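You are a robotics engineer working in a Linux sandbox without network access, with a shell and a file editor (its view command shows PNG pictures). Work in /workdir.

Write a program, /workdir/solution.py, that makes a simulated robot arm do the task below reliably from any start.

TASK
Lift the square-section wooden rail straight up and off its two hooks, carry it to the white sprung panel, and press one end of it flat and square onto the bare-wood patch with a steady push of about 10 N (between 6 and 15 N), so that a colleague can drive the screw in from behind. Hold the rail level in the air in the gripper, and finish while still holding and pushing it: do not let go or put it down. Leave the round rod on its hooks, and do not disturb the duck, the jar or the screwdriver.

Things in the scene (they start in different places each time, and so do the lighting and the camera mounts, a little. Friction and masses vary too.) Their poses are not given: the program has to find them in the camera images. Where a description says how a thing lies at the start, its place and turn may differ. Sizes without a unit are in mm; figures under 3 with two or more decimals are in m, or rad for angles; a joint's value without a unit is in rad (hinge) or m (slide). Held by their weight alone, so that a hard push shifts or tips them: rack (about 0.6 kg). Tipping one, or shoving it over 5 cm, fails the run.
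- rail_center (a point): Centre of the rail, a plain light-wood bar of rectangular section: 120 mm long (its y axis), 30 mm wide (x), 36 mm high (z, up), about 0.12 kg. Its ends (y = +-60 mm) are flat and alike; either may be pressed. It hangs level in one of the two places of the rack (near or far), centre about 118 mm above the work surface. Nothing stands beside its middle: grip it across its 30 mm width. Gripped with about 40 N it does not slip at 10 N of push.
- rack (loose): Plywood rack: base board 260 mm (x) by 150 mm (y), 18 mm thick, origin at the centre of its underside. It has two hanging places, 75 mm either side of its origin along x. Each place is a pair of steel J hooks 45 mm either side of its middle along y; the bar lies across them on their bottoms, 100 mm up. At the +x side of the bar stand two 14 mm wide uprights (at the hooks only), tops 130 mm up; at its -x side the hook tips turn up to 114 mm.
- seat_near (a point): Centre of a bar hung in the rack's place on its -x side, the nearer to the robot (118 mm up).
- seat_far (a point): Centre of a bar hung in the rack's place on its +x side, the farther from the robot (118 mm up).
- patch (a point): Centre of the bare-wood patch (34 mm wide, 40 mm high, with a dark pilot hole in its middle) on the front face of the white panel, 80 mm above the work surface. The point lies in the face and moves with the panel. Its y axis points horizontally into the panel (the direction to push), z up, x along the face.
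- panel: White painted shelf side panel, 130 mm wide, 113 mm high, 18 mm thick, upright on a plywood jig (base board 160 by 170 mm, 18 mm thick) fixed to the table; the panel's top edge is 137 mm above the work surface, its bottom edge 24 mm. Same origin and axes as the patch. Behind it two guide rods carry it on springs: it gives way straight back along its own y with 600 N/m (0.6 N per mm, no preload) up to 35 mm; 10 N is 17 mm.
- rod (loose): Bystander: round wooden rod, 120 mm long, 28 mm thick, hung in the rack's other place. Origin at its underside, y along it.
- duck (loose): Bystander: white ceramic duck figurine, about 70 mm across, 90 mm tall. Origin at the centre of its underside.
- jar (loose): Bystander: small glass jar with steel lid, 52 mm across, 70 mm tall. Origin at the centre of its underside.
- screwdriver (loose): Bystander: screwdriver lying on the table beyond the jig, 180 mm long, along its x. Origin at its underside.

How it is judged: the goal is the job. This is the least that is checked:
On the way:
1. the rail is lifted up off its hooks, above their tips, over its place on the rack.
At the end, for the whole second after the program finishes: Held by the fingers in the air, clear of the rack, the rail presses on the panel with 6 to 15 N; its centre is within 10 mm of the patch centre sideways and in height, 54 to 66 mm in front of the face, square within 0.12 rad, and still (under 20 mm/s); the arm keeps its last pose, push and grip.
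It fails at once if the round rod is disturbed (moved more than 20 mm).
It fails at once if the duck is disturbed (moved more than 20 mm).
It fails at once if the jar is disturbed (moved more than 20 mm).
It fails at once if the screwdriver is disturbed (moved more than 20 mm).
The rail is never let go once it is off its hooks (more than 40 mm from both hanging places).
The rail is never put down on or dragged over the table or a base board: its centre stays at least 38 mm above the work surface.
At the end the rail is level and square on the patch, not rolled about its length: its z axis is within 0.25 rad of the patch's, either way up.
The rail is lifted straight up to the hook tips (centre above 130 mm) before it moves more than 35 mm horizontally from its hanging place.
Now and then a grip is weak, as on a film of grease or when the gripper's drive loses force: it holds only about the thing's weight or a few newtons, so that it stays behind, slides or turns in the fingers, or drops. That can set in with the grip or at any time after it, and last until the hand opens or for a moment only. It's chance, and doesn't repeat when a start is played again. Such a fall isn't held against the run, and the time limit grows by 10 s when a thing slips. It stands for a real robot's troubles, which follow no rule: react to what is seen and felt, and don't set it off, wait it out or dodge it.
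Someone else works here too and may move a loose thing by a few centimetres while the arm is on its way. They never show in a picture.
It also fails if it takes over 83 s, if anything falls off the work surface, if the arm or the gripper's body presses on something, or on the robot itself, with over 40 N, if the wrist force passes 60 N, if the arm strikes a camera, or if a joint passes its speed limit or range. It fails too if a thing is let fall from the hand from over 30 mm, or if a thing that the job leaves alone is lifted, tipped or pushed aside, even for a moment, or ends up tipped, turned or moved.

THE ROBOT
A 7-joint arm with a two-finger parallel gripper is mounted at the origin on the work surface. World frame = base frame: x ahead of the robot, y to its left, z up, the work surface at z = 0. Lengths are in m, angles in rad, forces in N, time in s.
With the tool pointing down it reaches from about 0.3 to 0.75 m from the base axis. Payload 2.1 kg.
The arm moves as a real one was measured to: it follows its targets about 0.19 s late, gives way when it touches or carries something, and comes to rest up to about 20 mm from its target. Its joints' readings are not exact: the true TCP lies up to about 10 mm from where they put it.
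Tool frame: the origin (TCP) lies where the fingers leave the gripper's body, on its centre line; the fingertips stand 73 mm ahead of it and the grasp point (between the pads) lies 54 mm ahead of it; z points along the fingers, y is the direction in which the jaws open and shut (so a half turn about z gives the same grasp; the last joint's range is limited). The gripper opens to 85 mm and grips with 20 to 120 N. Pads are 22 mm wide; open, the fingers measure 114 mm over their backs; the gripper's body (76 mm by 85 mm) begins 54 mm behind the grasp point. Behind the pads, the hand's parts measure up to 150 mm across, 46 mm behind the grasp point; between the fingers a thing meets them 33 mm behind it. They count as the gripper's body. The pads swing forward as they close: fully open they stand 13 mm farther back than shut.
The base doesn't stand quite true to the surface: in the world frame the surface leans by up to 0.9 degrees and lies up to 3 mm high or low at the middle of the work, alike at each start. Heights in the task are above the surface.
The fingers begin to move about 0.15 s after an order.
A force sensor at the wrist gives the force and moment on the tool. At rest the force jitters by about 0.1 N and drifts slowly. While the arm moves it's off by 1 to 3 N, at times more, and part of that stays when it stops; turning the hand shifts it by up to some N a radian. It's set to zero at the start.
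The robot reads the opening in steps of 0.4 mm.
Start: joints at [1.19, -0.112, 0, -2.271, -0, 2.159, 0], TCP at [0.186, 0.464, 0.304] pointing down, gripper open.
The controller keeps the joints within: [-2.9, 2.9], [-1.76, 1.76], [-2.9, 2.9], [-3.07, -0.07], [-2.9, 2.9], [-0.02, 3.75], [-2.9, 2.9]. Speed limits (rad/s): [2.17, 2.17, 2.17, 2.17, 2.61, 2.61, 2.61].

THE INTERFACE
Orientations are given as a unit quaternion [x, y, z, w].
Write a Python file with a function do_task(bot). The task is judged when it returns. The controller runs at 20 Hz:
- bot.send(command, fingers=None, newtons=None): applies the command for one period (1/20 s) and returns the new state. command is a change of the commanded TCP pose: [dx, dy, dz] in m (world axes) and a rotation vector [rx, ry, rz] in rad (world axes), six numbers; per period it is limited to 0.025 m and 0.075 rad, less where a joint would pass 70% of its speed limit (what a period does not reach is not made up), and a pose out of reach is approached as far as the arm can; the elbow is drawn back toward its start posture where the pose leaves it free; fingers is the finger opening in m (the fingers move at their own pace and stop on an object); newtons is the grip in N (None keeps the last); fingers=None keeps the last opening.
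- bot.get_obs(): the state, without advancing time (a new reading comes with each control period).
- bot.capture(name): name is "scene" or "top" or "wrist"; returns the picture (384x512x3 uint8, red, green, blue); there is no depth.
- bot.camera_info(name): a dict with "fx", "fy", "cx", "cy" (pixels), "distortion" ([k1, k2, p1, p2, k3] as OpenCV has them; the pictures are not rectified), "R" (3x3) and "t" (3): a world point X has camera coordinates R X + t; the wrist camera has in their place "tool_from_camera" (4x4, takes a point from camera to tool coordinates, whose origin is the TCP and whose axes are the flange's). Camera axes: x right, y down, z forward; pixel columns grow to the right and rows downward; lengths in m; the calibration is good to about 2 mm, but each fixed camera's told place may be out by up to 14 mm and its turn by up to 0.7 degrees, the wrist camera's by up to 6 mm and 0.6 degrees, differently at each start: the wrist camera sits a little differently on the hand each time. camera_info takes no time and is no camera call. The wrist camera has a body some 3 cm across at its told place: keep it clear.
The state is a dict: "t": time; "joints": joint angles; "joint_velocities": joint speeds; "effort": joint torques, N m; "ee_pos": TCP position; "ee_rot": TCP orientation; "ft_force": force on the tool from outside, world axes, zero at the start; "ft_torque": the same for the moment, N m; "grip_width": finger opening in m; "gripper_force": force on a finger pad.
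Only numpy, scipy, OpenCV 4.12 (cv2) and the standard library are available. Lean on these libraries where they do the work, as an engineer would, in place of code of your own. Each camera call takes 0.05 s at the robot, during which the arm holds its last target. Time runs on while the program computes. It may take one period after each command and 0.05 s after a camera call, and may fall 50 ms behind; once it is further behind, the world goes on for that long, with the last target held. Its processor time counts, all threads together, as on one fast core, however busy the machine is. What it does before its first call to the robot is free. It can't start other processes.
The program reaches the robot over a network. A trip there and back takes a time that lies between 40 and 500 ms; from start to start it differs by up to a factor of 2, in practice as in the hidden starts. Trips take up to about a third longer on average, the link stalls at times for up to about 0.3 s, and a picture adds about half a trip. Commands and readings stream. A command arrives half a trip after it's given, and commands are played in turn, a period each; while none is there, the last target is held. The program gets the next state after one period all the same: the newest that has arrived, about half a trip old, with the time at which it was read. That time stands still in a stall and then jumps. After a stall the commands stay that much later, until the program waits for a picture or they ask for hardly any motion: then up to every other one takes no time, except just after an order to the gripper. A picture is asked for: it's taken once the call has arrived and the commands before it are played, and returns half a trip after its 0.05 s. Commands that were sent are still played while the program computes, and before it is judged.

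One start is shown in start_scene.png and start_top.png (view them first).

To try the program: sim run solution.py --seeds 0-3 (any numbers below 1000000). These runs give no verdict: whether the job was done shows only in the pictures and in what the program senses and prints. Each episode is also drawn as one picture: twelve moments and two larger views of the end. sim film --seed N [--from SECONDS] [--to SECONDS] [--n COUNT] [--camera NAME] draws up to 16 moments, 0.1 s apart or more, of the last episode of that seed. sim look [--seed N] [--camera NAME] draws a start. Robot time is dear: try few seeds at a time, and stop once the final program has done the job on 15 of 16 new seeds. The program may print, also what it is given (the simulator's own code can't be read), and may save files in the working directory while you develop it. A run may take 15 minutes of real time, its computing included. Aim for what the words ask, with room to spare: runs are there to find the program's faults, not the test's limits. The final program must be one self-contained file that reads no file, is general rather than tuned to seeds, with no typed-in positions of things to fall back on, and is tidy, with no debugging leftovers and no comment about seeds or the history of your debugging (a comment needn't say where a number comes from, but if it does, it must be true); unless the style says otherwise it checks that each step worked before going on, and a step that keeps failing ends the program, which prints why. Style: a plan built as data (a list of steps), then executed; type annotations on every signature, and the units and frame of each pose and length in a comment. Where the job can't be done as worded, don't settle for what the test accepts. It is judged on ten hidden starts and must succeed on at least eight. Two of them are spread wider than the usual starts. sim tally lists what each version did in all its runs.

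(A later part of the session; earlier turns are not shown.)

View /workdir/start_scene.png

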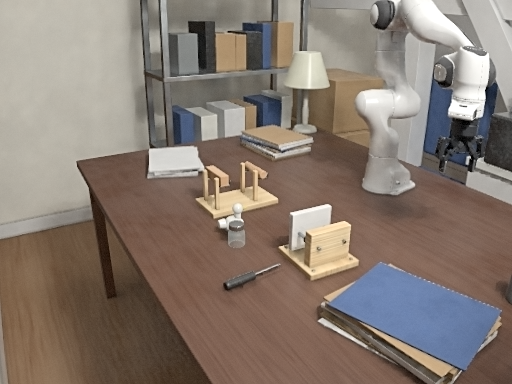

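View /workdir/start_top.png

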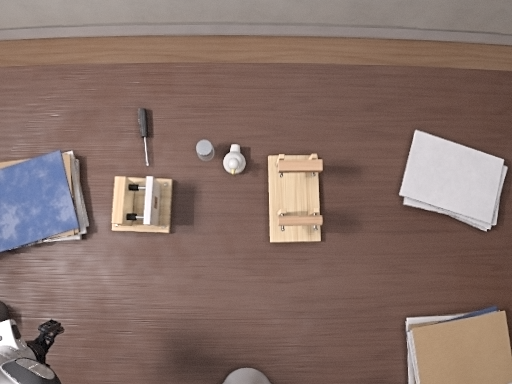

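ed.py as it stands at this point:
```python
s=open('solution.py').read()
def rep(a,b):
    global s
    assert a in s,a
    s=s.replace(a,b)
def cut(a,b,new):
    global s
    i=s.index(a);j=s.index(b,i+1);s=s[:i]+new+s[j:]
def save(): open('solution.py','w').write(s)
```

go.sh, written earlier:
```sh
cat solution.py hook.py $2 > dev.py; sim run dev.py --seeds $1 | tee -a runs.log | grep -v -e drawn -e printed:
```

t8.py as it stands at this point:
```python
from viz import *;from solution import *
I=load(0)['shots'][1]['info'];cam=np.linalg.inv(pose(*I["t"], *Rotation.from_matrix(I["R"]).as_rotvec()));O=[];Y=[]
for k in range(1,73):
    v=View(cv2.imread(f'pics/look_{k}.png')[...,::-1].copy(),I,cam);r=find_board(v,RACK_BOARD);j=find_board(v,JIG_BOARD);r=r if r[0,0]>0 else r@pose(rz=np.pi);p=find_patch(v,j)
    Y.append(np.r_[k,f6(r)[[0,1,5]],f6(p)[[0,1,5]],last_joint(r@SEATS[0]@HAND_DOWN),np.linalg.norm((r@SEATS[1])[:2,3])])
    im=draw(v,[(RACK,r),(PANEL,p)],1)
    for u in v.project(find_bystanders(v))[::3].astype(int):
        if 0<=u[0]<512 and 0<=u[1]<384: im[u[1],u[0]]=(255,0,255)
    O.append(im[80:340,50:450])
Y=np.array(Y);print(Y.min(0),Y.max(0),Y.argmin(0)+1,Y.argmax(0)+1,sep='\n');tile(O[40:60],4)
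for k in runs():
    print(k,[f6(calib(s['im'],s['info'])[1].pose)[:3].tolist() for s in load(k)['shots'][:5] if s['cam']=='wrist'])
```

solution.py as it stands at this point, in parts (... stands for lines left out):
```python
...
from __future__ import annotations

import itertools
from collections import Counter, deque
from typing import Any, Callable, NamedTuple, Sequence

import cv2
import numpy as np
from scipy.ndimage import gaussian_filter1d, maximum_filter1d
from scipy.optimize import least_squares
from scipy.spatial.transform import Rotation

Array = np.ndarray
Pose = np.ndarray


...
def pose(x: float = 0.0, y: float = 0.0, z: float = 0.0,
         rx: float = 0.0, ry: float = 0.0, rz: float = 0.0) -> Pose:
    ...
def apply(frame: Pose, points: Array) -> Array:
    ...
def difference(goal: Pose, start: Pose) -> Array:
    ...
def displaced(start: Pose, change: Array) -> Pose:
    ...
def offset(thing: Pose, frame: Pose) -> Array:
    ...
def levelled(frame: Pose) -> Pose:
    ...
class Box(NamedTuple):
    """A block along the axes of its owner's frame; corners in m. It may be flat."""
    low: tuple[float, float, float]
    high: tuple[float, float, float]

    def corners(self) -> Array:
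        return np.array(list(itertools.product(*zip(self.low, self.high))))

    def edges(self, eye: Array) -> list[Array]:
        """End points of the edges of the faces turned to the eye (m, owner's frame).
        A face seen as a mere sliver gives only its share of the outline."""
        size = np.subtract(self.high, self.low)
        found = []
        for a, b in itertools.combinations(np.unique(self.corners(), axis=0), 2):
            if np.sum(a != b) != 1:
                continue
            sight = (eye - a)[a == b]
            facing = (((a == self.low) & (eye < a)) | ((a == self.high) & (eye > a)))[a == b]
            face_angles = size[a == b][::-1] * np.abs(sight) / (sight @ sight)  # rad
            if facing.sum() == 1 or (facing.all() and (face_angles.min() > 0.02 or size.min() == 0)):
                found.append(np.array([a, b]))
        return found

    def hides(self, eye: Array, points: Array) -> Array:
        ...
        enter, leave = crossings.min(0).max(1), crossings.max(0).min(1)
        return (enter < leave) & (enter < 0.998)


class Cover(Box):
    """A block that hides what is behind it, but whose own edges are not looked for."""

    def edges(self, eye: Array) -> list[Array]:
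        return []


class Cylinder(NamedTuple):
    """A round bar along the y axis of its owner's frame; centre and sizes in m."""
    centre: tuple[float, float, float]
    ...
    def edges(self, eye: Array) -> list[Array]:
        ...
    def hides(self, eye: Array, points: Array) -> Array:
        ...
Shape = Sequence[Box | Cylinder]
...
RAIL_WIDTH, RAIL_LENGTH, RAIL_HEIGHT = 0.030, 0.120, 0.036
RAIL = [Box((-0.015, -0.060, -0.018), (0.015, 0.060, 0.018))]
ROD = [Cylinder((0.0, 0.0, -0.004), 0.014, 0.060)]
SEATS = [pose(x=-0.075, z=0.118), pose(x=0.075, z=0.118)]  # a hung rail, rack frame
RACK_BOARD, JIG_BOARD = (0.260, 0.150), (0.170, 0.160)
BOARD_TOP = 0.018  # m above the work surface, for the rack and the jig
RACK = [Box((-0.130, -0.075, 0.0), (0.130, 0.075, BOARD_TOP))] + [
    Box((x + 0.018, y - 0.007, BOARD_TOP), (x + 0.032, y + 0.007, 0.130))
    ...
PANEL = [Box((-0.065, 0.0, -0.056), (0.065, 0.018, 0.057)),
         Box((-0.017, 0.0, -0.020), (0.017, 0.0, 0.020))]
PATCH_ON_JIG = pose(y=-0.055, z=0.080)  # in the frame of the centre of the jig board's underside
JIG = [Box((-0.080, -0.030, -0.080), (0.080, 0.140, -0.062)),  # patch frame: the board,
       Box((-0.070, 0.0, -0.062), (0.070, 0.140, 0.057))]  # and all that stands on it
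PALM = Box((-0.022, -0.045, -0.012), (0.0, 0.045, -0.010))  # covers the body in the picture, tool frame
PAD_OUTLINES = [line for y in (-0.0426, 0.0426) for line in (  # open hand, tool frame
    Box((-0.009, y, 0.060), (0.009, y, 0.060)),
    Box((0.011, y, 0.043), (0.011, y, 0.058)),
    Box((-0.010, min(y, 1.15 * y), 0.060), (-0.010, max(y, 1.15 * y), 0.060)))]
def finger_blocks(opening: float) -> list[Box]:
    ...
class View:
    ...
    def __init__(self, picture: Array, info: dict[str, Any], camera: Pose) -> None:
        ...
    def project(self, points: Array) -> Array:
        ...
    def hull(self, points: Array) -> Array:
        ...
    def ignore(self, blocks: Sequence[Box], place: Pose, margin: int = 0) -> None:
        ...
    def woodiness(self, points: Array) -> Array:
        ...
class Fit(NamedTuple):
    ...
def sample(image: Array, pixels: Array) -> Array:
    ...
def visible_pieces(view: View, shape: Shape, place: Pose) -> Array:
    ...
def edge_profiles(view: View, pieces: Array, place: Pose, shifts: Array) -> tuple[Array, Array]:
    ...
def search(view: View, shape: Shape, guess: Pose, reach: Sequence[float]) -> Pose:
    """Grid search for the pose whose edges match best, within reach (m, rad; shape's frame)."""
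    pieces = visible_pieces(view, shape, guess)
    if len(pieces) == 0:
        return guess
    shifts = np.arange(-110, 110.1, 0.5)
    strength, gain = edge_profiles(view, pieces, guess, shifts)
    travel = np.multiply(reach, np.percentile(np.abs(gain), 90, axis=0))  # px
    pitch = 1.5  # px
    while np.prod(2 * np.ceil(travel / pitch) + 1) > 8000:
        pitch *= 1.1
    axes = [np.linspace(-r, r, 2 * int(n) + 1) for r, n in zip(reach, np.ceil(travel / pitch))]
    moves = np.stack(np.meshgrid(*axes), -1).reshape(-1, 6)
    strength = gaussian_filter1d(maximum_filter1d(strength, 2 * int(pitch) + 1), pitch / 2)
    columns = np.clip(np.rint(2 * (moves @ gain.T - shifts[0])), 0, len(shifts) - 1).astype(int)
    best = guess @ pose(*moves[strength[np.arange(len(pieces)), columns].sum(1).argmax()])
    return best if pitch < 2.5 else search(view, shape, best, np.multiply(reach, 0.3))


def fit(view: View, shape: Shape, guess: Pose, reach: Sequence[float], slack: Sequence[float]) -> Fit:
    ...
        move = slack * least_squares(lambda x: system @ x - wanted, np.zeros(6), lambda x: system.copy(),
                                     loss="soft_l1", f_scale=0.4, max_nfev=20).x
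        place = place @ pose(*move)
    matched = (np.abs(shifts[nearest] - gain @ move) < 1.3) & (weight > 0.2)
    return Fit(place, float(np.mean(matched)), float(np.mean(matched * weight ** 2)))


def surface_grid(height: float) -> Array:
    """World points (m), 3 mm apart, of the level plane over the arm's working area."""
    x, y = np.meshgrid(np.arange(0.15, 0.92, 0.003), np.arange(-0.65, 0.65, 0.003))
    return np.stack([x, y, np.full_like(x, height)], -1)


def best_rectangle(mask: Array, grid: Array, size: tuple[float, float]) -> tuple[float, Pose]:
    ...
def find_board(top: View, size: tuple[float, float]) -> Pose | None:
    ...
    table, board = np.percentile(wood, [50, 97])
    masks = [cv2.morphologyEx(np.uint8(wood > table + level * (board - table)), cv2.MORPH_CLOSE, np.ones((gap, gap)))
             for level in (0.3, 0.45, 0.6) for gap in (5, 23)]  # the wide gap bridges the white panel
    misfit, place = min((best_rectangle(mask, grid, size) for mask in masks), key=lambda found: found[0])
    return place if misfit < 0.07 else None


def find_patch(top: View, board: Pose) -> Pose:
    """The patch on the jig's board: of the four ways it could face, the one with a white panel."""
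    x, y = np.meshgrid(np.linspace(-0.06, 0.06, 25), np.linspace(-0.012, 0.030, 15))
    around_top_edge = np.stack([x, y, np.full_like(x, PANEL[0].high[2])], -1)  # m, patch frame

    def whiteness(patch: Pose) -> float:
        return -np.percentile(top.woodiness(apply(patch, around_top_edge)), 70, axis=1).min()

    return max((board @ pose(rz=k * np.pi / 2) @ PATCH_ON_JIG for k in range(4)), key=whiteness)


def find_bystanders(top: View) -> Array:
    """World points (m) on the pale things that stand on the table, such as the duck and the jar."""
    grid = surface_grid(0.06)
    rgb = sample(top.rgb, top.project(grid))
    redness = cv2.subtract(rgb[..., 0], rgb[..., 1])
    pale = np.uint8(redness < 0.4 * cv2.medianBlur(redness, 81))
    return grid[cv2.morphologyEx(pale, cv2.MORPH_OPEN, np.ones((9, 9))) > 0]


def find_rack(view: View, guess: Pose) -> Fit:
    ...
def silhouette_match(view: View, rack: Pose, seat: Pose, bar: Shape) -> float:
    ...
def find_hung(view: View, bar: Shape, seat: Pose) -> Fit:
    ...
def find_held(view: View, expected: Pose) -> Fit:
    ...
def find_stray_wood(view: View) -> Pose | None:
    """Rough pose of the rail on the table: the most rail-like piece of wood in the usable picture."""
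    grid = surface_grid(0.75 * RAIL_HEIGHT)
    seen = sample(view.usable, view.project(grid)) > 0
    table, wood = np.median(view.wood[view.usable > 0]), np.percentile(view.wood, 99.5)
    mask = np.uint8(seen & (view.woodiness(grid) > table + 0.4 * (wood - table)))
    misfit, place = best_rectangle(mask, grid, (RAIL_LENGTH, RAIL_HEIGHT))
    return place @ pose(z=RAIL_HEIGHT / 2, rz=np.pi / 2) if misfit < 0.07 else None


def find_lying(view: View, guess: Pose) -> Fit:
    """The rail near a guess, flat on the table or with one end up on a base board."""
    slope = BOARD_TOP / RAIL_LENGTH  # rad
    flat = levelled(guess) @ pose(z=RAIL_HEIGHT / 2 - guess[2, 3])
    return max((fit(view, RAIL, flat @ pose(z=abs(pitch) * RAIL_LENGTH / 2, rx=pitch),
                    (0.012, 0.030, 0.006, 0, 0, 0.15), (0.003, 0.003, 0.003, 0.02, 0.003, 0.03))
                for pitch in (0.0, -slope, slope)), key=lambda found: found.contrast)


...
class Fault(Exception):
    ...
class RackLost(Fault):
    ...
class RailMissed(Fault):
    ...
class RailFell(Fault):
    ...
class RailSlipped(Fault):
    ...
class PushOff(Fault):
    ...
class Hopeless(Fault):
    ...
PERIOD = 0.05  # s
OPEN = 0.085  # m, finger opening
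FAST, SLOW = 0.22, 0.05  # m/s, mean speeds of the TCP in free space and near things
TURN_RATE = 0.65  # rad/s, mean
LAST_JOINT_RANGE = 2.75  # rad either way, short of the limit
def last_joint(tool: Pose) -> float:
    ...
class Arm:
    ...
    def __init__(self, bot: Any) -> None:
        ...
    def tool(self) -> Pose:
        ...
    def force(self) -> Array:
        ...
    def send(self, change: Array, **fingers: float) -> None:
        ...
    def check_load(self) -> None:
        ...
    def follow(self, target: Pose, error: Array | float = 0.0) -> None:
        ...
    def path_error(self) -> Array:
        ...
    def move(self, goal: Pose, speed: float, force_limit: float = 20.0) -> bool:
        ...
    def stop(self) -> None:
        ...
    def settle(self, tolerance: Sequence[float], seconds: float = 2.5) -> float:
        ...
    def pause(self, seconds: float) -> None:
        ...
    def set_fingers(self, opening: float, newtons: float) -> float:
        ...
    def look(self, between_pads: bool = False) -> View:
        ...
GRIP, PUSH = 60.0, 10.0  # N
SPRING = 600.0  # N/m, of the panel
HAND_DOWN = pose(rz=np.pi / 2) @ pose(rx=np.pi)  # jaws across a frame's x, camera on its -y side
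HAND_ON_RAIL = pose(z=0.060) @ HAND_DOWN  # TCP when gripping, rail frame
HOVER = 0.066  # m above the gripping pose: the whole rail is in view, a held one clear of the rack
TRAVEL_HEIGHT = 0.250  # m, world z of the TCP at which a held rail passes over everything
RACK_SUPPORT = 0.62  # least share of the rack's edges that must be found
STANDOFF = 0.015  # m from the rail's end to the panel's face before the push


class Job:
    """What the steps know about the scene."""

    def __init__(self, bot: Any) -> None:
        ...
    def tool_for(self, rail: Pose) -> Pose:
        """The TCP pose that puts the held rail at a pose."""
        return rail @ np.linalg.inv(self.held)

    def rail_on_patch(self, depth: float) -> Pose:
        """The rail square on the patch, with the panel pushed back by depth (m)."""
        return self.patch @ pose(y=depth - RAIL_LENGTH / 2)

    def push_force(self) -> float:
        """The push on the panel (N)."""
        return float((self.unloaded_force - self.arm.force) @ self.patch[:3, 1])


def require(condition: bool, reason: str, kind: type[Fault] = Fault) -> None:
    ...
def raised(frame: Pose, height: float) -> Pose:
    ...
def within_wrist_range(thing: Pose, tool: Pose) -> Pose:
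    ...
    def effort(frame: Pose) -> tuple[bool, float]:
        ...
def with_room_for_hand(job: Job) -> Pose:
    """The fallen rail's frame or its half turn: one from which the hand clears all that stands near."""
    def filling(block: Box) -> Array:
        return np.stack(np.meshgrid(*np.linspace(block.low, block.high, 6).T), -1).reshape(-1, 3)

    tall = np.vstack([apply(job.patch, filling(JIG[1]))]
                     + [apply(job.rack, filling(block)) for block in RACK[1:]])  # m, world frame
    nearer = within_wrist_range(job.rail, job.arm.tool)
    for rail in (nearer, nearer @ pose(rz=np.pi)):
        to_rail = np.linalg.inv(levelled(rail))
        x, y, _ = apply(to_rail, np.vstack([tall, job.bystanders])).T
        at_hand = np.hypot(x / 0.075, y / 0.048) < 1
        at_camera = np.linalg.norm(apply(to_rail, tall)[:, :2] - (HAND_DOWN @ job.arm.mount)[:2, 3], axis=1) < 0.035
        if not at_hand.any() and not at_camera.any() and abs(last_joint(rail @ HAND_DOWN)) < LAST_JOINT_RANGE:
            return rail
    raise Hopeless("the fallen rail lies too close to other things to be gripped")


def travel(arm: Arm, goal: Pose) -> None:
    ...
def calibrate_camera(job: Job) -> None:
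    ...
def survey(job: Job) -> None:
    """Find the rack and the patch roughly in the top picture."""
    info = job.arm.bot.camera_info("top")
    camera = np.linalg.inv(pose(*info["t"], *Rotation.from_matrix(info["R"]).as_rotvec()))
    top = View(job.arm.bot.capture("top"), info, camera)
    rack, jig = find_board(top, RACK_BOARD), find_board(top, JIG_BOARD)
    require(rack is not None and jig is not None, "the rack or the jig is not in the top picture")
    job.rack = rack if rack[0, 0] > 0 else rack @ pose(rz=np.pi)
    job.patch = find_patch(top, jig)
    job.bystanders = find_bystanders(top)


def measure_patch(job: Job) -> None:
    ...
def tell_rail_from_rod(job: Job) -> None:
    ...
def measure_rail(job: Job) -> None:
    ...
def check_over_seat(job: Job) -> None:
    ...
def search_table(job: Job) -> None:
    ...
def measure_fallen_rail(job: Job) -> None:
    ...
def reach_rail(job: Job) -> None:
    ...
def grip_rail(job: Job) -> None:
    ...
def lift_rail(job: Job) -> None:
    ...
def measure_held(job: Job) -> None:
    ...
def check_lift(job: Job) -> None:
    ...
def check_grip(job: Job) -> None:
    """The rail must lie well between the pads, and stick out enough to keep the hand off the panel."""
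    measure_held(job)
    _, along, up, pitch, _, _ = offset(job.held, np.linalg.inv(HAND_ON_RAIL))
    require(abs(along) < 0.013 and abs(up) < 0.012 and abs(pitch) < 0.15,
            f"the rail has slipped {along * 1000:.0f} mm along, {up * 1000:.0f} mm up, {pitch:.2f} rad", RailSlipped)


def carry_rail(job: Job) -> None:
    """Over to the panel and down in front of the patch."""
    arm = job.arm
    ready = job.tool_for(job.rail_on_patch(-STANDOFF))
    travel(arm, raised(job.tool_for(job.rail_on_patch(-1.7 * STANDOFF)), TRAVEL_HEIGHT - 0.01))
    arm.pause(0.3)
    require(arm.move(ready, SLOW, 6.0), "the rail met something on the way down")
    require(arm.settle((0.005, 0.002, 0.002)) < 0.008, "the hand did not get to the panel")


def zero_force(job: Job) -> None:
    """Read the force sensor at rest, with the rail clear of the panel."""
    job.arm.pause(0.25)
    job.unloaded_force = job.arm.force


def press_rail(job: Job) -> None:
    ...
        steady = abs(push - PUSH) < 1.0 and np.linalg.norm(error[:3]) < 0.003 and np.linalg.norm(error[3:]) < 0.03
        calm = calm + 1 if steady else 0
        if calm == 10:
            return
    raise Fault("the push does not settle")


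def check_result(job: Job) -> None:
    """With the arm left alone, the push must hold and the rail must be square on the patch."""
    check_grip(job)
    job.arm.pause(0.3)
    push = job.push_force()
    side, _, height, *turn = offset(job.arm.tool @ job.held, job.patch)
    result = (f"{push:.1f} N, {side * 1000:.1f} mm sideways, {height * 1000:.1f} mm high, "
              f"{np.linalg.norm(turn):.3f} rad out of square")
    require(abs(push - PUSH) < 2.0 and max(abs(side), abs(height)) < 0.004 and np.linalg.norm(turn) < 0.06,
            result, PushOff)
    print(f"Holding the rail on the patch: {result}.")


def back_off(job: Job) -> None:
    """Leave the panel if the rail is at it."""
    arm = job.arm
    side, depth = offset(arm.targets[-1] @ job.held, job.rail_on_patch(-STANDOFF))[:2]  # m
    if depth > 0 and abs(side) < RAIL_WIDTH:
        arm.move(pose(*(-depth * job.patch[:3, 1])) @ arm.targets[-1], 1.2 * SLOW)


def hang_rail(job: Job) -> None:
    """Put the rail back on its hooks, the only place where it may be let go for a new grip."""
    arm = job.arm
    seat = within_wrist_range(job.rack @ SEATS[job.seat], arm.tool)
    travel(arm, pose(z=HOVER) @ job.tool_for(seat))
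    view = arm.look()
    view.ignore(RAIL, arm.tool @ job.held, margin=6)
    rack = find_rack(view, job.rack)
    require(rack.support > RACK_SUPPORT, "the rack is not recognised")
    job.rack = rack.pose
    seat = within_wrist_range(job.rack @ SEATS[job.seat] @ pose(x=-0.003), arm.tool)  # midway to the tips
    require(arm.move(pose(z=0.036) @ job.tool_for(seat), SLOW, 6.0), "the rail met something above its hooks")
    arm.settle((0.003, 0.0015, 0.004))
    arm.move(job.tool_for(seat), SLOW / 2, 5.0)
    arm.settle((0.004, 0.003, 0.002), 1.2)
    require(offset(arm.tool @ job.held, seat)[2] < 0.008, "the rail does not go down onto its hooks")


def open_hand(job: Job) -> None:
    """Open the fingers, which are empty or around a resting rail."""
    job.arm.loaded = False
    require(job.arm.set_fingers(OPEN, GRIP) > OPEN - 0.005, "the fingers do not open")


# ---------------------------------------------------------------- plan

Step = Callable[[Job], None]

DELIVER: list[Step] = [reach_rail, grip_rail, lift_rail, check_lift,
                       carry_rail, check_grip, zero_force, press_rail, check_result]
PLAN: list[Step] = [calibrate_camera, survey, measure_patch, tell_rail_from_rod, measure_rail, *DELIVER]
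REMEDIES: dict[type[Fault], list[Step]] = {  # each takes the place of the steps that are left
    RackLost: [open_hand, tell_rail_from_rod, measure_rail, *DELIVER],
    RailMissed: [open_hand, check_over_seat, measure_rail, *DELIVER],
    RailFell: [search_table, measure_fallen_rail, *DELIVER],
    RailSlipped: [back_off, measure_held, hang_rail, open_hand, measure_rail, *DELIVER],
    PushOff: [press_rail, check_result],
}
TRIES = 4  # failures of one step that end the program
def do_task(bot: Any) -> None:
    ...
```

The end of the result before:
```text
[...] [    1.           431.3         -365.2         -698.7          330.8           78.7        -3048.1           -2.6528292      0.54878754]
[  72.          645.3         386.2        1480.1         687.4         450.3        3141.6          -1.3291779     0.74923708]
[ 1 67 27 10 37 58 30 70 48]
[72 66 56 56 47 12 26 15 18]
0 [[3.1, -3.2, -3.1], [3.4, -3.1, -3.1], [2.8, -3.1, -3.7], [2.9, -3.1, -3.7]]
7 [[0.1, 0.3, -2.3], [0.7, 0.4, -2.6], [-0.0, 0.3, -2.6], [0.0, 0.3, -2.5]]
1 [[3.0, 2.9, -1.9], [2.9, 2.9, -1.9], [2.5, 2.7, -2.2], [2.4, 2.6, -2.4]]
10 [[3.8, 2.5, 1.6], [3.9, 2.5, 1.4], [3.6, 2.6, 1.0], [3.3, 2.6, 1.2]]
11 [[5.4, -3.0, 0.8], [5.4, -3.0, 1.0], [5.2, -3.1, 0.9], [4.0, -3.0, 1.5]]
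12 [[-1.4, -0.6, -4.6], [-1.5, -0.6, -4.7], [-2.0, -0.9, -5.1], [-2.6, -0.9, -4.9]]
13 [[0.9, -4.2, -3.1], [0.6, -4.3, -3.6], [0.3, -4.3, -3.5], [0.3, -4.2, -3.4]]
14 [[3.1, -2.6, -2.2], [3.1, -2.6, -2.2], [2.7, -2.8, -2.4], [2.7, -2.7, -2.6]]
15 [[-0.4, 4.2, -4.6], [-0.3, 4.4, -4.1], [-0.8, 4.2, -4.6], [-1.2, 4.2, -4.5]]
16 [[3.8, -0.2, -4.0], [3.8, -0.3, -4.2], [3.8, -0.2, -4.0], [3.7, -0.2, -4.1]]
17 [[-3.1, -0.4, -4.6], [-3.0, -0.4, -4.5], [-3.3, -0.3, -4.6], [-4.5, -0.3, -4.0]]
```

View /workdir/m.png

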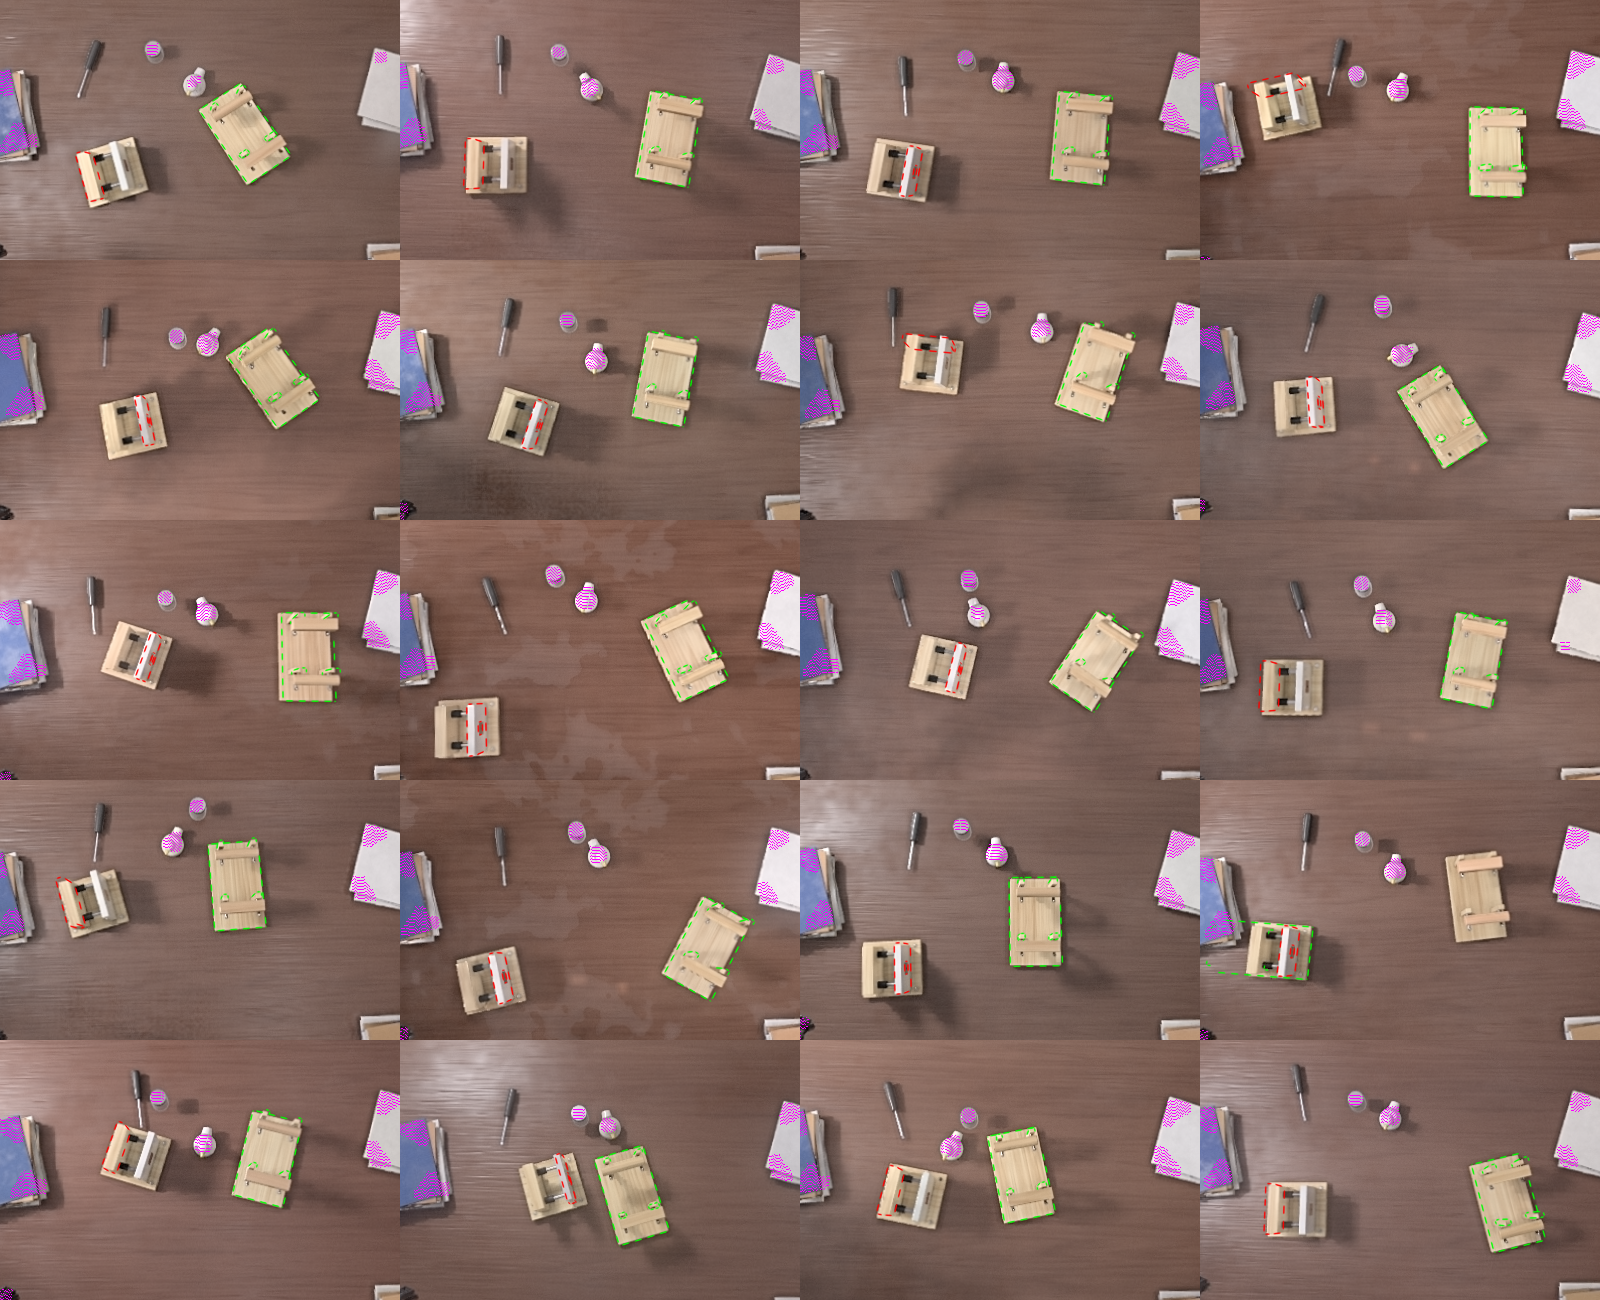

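```bash
cd /workdir; python3 - <<'E'
from ed import *
cut('def surface_grid','def find_patch','''CELL = 0.004  # m, the pitch of surface_grid()


def surface_grid(height: float) -> Array:
    """World points (m) of the level plane at a height (m) over the arm's working area."""
    x, y = np.meshgrid(np.arange(0.15, 0.92, CELL), np.arange(-0.65, 0.70, CELL))
    return np.stack([x, y, np.full_like(x, height)], -1)


def best_rectangle(points: Array, size: tuple[float, float]) -> tuple[Pose, float]:
    """The rectangle of a size (m, along its x and y) that holds most of some surface_grid() points
    and has fewest just outside it: its pose at z = 0, and the share of it that they fill."""
    best = (pose(), 0.0)
    inner = np.rint(np.array(size) / CELL).astype(int)
    for yaw in np.radians(np.arange(-90, 90, 3)) if len(points) else ():
        x, y, _ = apply(pose(rz=-yaw), points).T
        xs, ys = (np.arange(c.min() - 10.5 * CELL, c.max() + 10 * CELL, CELL) for c in (x, y))
        counts = np.histogram2d(x, y, (xs, ys))[0]
        inside, around = (uniform_filter(counts, n, mode="constant") * n.prod() for n in (inner, inner + 6))
        share = (2 * inside - around) / inner.prod()
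        i, j = np.unravel_index(share.argmax(), share.shape)
        if share[i, j] > best[1]:
            best = (pose(rz=yaw) @ pose(xs[i], ys[j]), share[i, j])
    return best


def find_boards(top: View) -> tuple[Pose, Pose] | None:
    """Underside centres of the rack's board and the jig's; the jig's may be any quarter turn out."""
    grid = surface_grid(BOARD_TOP)
    wood = top.woodiness(grid)
    table, board = np.percentile(wood, [50, 97.5])
    blobs = cv2.connectedComponents(np.uint8(wood > table + 0.4 * (board - table)))[1]
    points = grid[~np.isin(blobs, np.r_[0, blobs[0], blobs[-1], blobs[:, 0], blobs[:, -1]])]
    rack, rack_share = best_rectangle(points, RACK_BOARD)
    on_rack = np.all(np.abs(apply(np.linalg.inv(rack), points)[:, :2]) < np.add(RACK_BOARD, 0.03) / 2, axis=1)
    jig, jig_share = best_rectangle(points[~on_rack], JIG_BOARD)
    return (rack, jig) if rack_share > 0.5 and jig_share > 0.25 else None


''')
rep("maximum_filter1d\n","maximum_filter1d, uniform_filter\n")
rep("        return -np.percentile(top.woodiness(apply(patch, around_top_edge)), 70, axis=1).min()","""        rgb = sample(top.rgb, top.project(apply(patch, around_top_edge)))
        return np.percentile(rgb @ [-0.7, 0.0, 1.0], 30, axis=1).max()""")
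cut("    mask = np.uint8(seen &","\n\ndef find_lying",'''    points = grid[seen & (view.woodiness(grid) > table + 0.3 * (wood - table))]
    place, share = best_rectangle(points, (RAIL_HEIGHT, RAIL_LENGTH))
    return place @ pose(z=RAIL_HEIGHT / 2) if share > 0.3 else None
''')
cut("    rack, jig = find_board(","    job.patch = find_patch",'''    boards = find_boards(top)
    require(boards is not None, "the rack or the jig is not in the top picture")
    job.rack, jig = boards
''')
rep('''    def filling(block: Box) -> Array:
        return np.stack(np.meshgrid(*np.linspace(block.low, block.high, 6).T), -1).reshape(-1, 3)

    tall = np.vstack([apply(job.patch, filling(JIG[1]))]
                     + [apply(job.rack, filling(block)) for block in RACK[1:]])  # m, world frame
''','''    tall = np.vstack([apply(job.patch, JIG[1].filling()), job.rack_points()])  # m, world frame
''')
rep('''    def edges(self, eye: Array) -> list[Array]:
        """End points of the edges of''','''    def filling(self) -> Array:
        """Points spread through the block (m, owner's frame)."""
        return np.array(list(itertools.product(*np.linspace(self.low, self.high, 6).T)))

    def edges(self, eye: Array) -> list[Array]:
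        """End points of the edges of''')
rep('''    def push_force''','''    def rack_points(self) -> Array:
        """World points (m) in all that stands or hangs on the rack's board."""
        return apply(self.rack, np.vstack([block.filling() for block in RACK[1:]]))

    def standoff(self) -> float:
        """Gap (m) to keep from the panel when going down or up: less if the rack is close behind."""
        x, y, _ = apply(np.linalg.inv(self.patch), self.rack_points()).T
        room = np.min(-y[(np.abs(x) < RAIL_WIDTH) & (y < 0)], initial=np.inf) - RAIL_LENGTH
        return float(np.clip(room / 2, 0.005, STANDOFF))

    def push_force''')
rep("STANDOFF = 0.015  # m from the rail's end to the panel's face before the push","STANDOFF = 0.020  # m from the rail's end to the panel's face, where there is room")
cut("    ready = job.tool_for","def zero_force",'''    gap = job.standoff()
    above = job.tool_for(job.rail_on_patch(-gap))
    travel(arm, raised(above, TRAVEL_HEIGHT - 0.01))
    arm.pause(0.3)
    arm.settle((gap / 3, 0.01, 0.01), 0.5 if gap == STANDOFF else 2.5)
    ready = job.tool_for(job.rail_on_patch(-min(gap, 0.012)))
    require(arm.move(ready, SLOW * max(gap / STANDOFF, 0.5), 6.0), "the rail met something on the way down")
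    require(arm.settle((0.004, 0.003, 0.003)) < 0.01, "the hand did not get to the panel")


''')
cut('    """Leave the panel if','def hang_rail','''    """If the rail is at the panel, draw it back and take it up."""
    arm = job.arm
    side, depth, height = offset(arm.targets[-1] @ job.held, job.rail_on_patch(-job.standoff()))[:3]  # m
    if depth > -STANDOFF and max(abs(side), abs(height)) < RAIL_HEIGHT:
        clear = pose(*(-depth * job.patch[:3, 1])) @ arm.targets[-1]
        require(arm.move(clear, 1.2 * SLOW) and arm.move(raised(clear, TRAVEL_HEIGHT), SLOW), "the rail is caught")


''')
rep("RailSlipped: [back_off, measure_held,","RailSlipped: [measure_held, back_off, measure_held,")
save()
E
sed -i 's/r=find_board(v,RACK_BOARD);j=find_board(v,JIG_BOARD);/import time;t=time.process_time();r,j=find_boards(v);t=time.process_time()-t;/; /^for k in runs/,$d' t8.py; echo 'print(t)' >> t8.py; python3 t8.py
```

View /workdir/m.png

```text
[   1.          428.8        -351.1        -733.          312.9          79.         -366.5          -2.64138549    0.54629565]
[ 72.         640.         -67.1        628.3        661.2        333.         314.2         -1.28742129   0.74218488]
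[ 1 31 27 10 37 58 49 70 48]
[72 66 59  1 32 12  2 15 18]
0.06297340399999918
```

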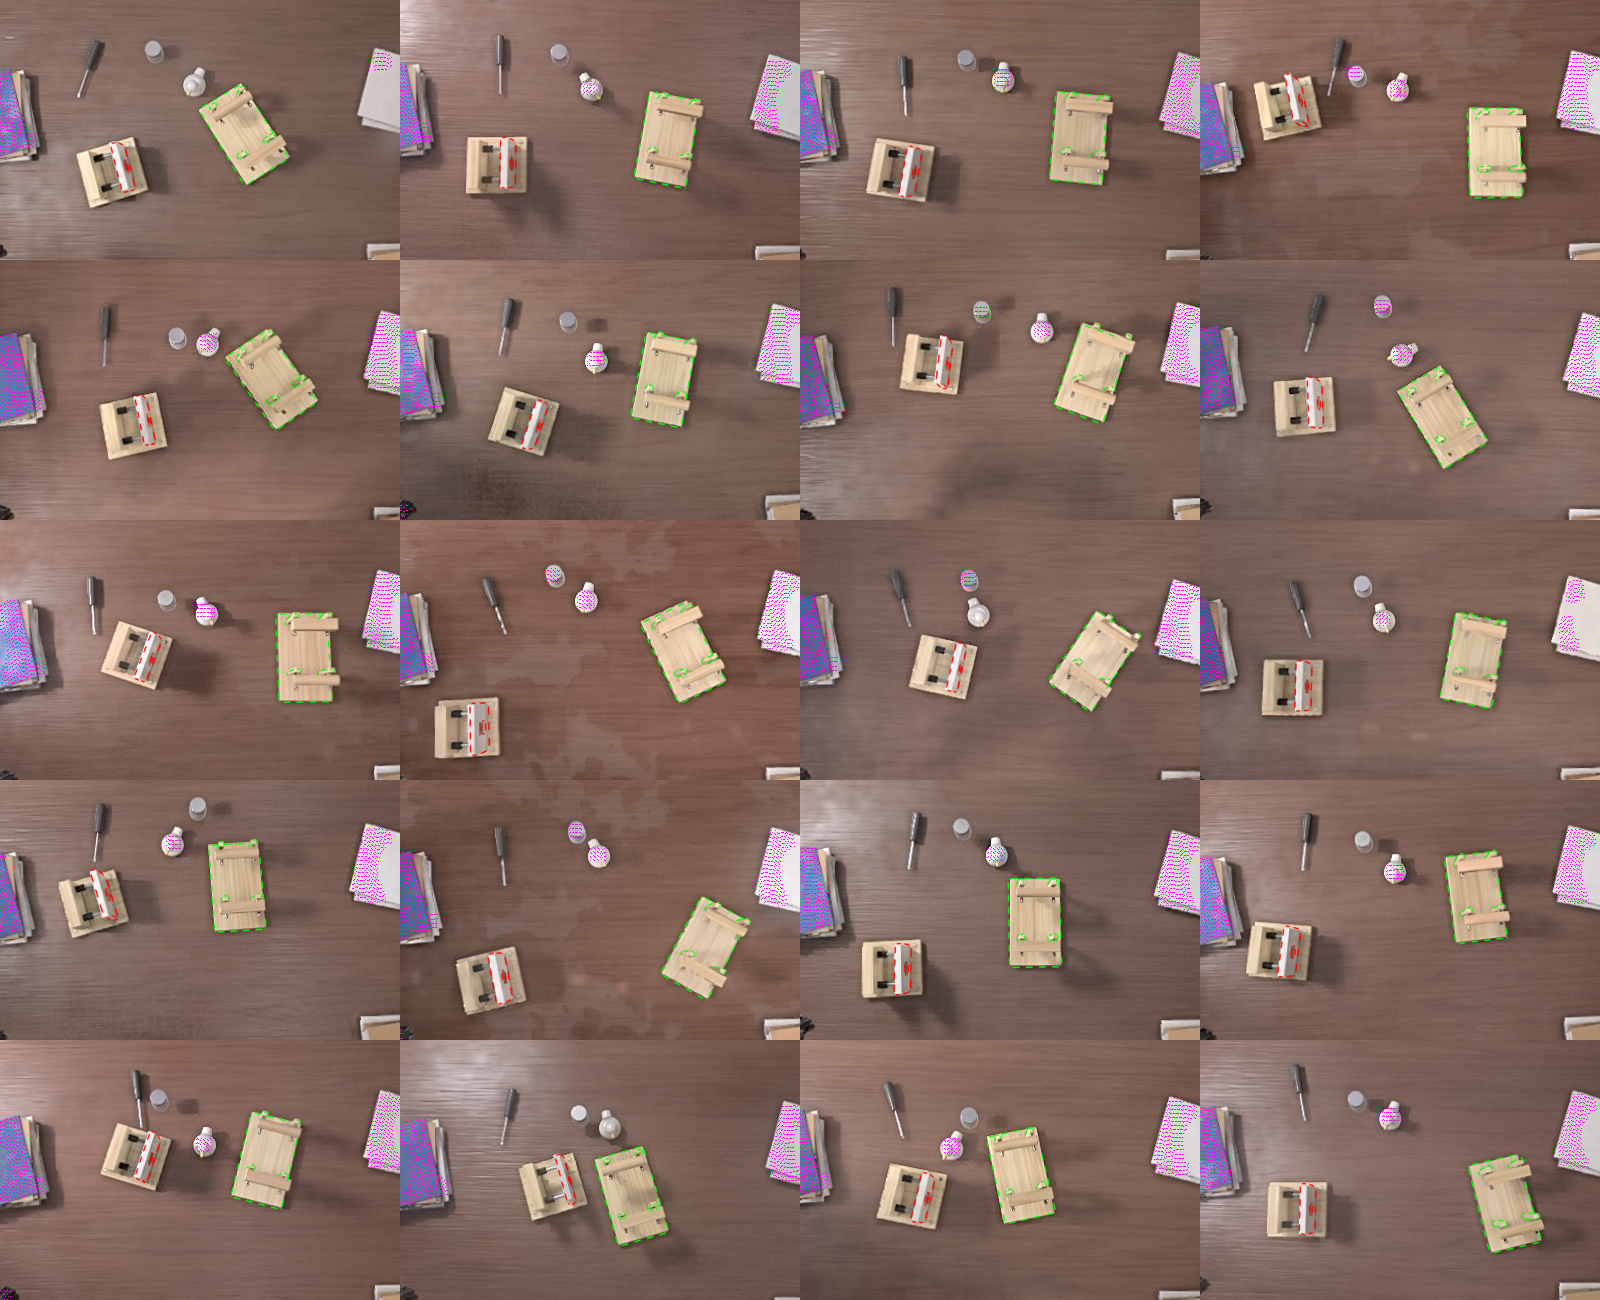

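```bash
cd /workdir; python3 - <<'E'
from ed import *
rep("redness < 0.4 *","redness < 0.5 *");rep("np.ones((9, 9))","np.ones((7, 7))")
rep("self.rack_points()).T","np.vstack([self.rack_points(), self.bystanders])).T")
rep("& (y < 0)]","& (y < -RAIL_LENGTH / 2)]");rep("less if the rack is close behind","less if something is close behind")
save()
E
for s in 58 70 37 18; do sh go.sh $s; done
cat > inj_slip.py <<'E'
_n=Counter()
def INJECT(n,job):
    _n[n]+=1
    if n=='check_result' and _n[n]==1: raise RailSlipped('injected')
E
cat > inj_drop.py <<'E'
_n=Counter()
def TAMPER(c,k):
    _n[_cur[0]]+=1
    if _cur[0]=='carry_rail' and _n[_cur[0]]==AT: k=dict(fingers=0.036)
    if _cur[0]=='carry_rail' and _n[_cur[0]]==AT+6: k=dict(fingers=0.0)
    return c,k
AT=22
E
sh go.sh 57 inj_slip.py; sh go.sh 50 inj_drop.py
```

```text
seed 58: ran (41.34 s, 0.51 s of it while the program computed)
  peaks (forces smoothed over 0.04 s; joint_speed as a share of its limit): {'wrist_N': 20.41, 'joint_speed': 0.46}
    d/r_218204_9478.pkl
    22.5 s, carry_rail: the rail met something on the way down.
    28.1 s, carry_rail: the rail met something on the way down.
    33.2 s, carry_rail: the rail met something on the way down.
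    37.6 s, carry_rail: the rail met something on the way down.
    Giving up, the job is not done: the rail met something on the way down.
    end t=37.6
    push after -1.6..-0.1
    calibrate:1.00/0.56 measure_p:0.91/0.48 tell_rail:0.81/0.53 measure_r:0.87/0.55,0.87/0.50 reach_rai:0.92/0.50 check_lif:0.89/0.45
1 run
seed 70: ran (32.82 s, 0.6 s of it while the program computed)
  peaks (forces smoothed over 0.04 s; joint_speed as a share of its limit): {'wrist_N': 10.57, 'joint_speed': 0.44}
    d/r_218243_1424.pkl
    Holding the rail on the patch: 10.5 N, -0.3 mm sideways, -0.4 mm high, 0.010 rad out of square.
    end t=29.1
    push after 10.3..10.6
    calibrate:0.75/0.50 measure_p:0.71/0.35 tell_rail:0.82/0.53 measure_r:0.83/0.48,0.79/0.40 reach_rai:0.80/0.40 check_lif:0.91/0.48 check_gri:0.84/0.54 check_res:0.87/0.55
1 run
seed 37: ran (34.18 s, 0.71 s of it while the program computed)
  peaks (forces smoothed over 0.04 s; joint_speed as a share of its limit): {'wrist_N': 9.84, 'joint_speed': 0.36}
    d/r_218274_3330.pkl
    Holding the rail on the patch: 9.6 N, 0.5 mm sideways, -2.8 mm high, 0.009 rad out of square.
    end t=30.3
    push after 9.5..9.7
    calibrate:0.58/0.36 measure_p:0.90/0.49 tell_rail:0.82/0.54 measure_r:0.78/0.47,0.74/0.40 reach_rai:0.86/0.43 check_lif:0.78/0.45,0.44/0.22,0.78/0.45,0.78/0.48,0.75/0.48,0.53/0.33 check_gri:0.86/0.47 check_res:0.86/0.47
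1 run
seed 18: ran (35.18 s, 0.57 s of it while the program computed)
  peaks (forces smoothed over 0.04 s; joint_speed as a share of its limit): {'wrist_N': 10.15, 'joint_speed': 0.5}
    d/r_218306_2719.pkl
    Holding the rail on the patch: 9.8 N, -0.4 mm sideways, -0.0 mm high, 0.014 rad out of square.
    end t=31.4
    push after 9.6..9.9
    calibrate:0.83/0.52 measure_p:0.85/0.47 tell_rail:0.83/0.58 measure_r:0.77/0.53,0.92/0.54 reach_rai:0.88/0.48 check_lif:0.94/0.55 check_gri:0.88/0.43 check_res:0.90/0.44
1 run
seed 57: ran (66.23 s, 0.68 s of it while the program computed)
  peaks (forces smoothed over 0.04 s; joint_speed as a share of its limit): {'wrist_N': 9.82, 'joint_speed': 0.37}
    d/r_218341_1959.pkl
    29.3 s, check_result: injected.
    Holding the rail on the patch: 9.8 N, 1.7 mm sideways, -1.9 mm high, 0.008 rad out of square.
    end t=62.5
    push after 9.6..9.8
    calibrate:0.83/0.47 measure_p:0.86/0.49 tell_rail:0.86/0.57 measure_r:0.82/0.54,0.98/0.57 reach_rai:0.89/0.50 check_lif:0.82/0.50 check_gri:0.87/0.54 measure_h:0.93/0.56 measure_h:0.87/0.54 hang_rail:0.83/0.56 measure_r:0.81/0.54,0.88/0.49 reach_rai:0.89/0.46 check_lif:0.84/0.51 check_gri:0.84/0.53 check_res:0.93/0.56
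1 run
seed 50: ran (50.18 s, 0.63 s of it while the program computed)
  peaks (forces smoothed over 0.04 s; joint_speed as a share of its limit): {'wrist_N': 9.61, 'joint_speed': 0.42}
    d/r_218402_2192.pkl
    17.1 s, carry_rail: the fingers are empty.
    17.6 s, open_hand: the fingers do not open.
    18.2 s, check_over_seat: the rail was lost away from its hooks.
    Holding the rail on the patch: 9.6 N, 0.0 mm sideways, -2.6 mm high, 0.010 rad out of square.
    end t=46.2
    push after 9.4..9.7
    calibrate:0.75/0.45 measure_p:0.78/0.46 tell_rail:0.90/0.63 measure_r:0.79/0.49,0.88/0.49 reach_rai:0.88/0.46 check_lif:0.92/0.53 measure_f:0.91/0.70,0.91/0.70,0.94/0.71 measure_f:1.00/0.69,1.00/0.69,0.83/0.60 reach_rai:0.96/0.64 check_lif:0.91/0.60 check_gri:0.85/0.57 check_res:0.89/0.59
1 run
```

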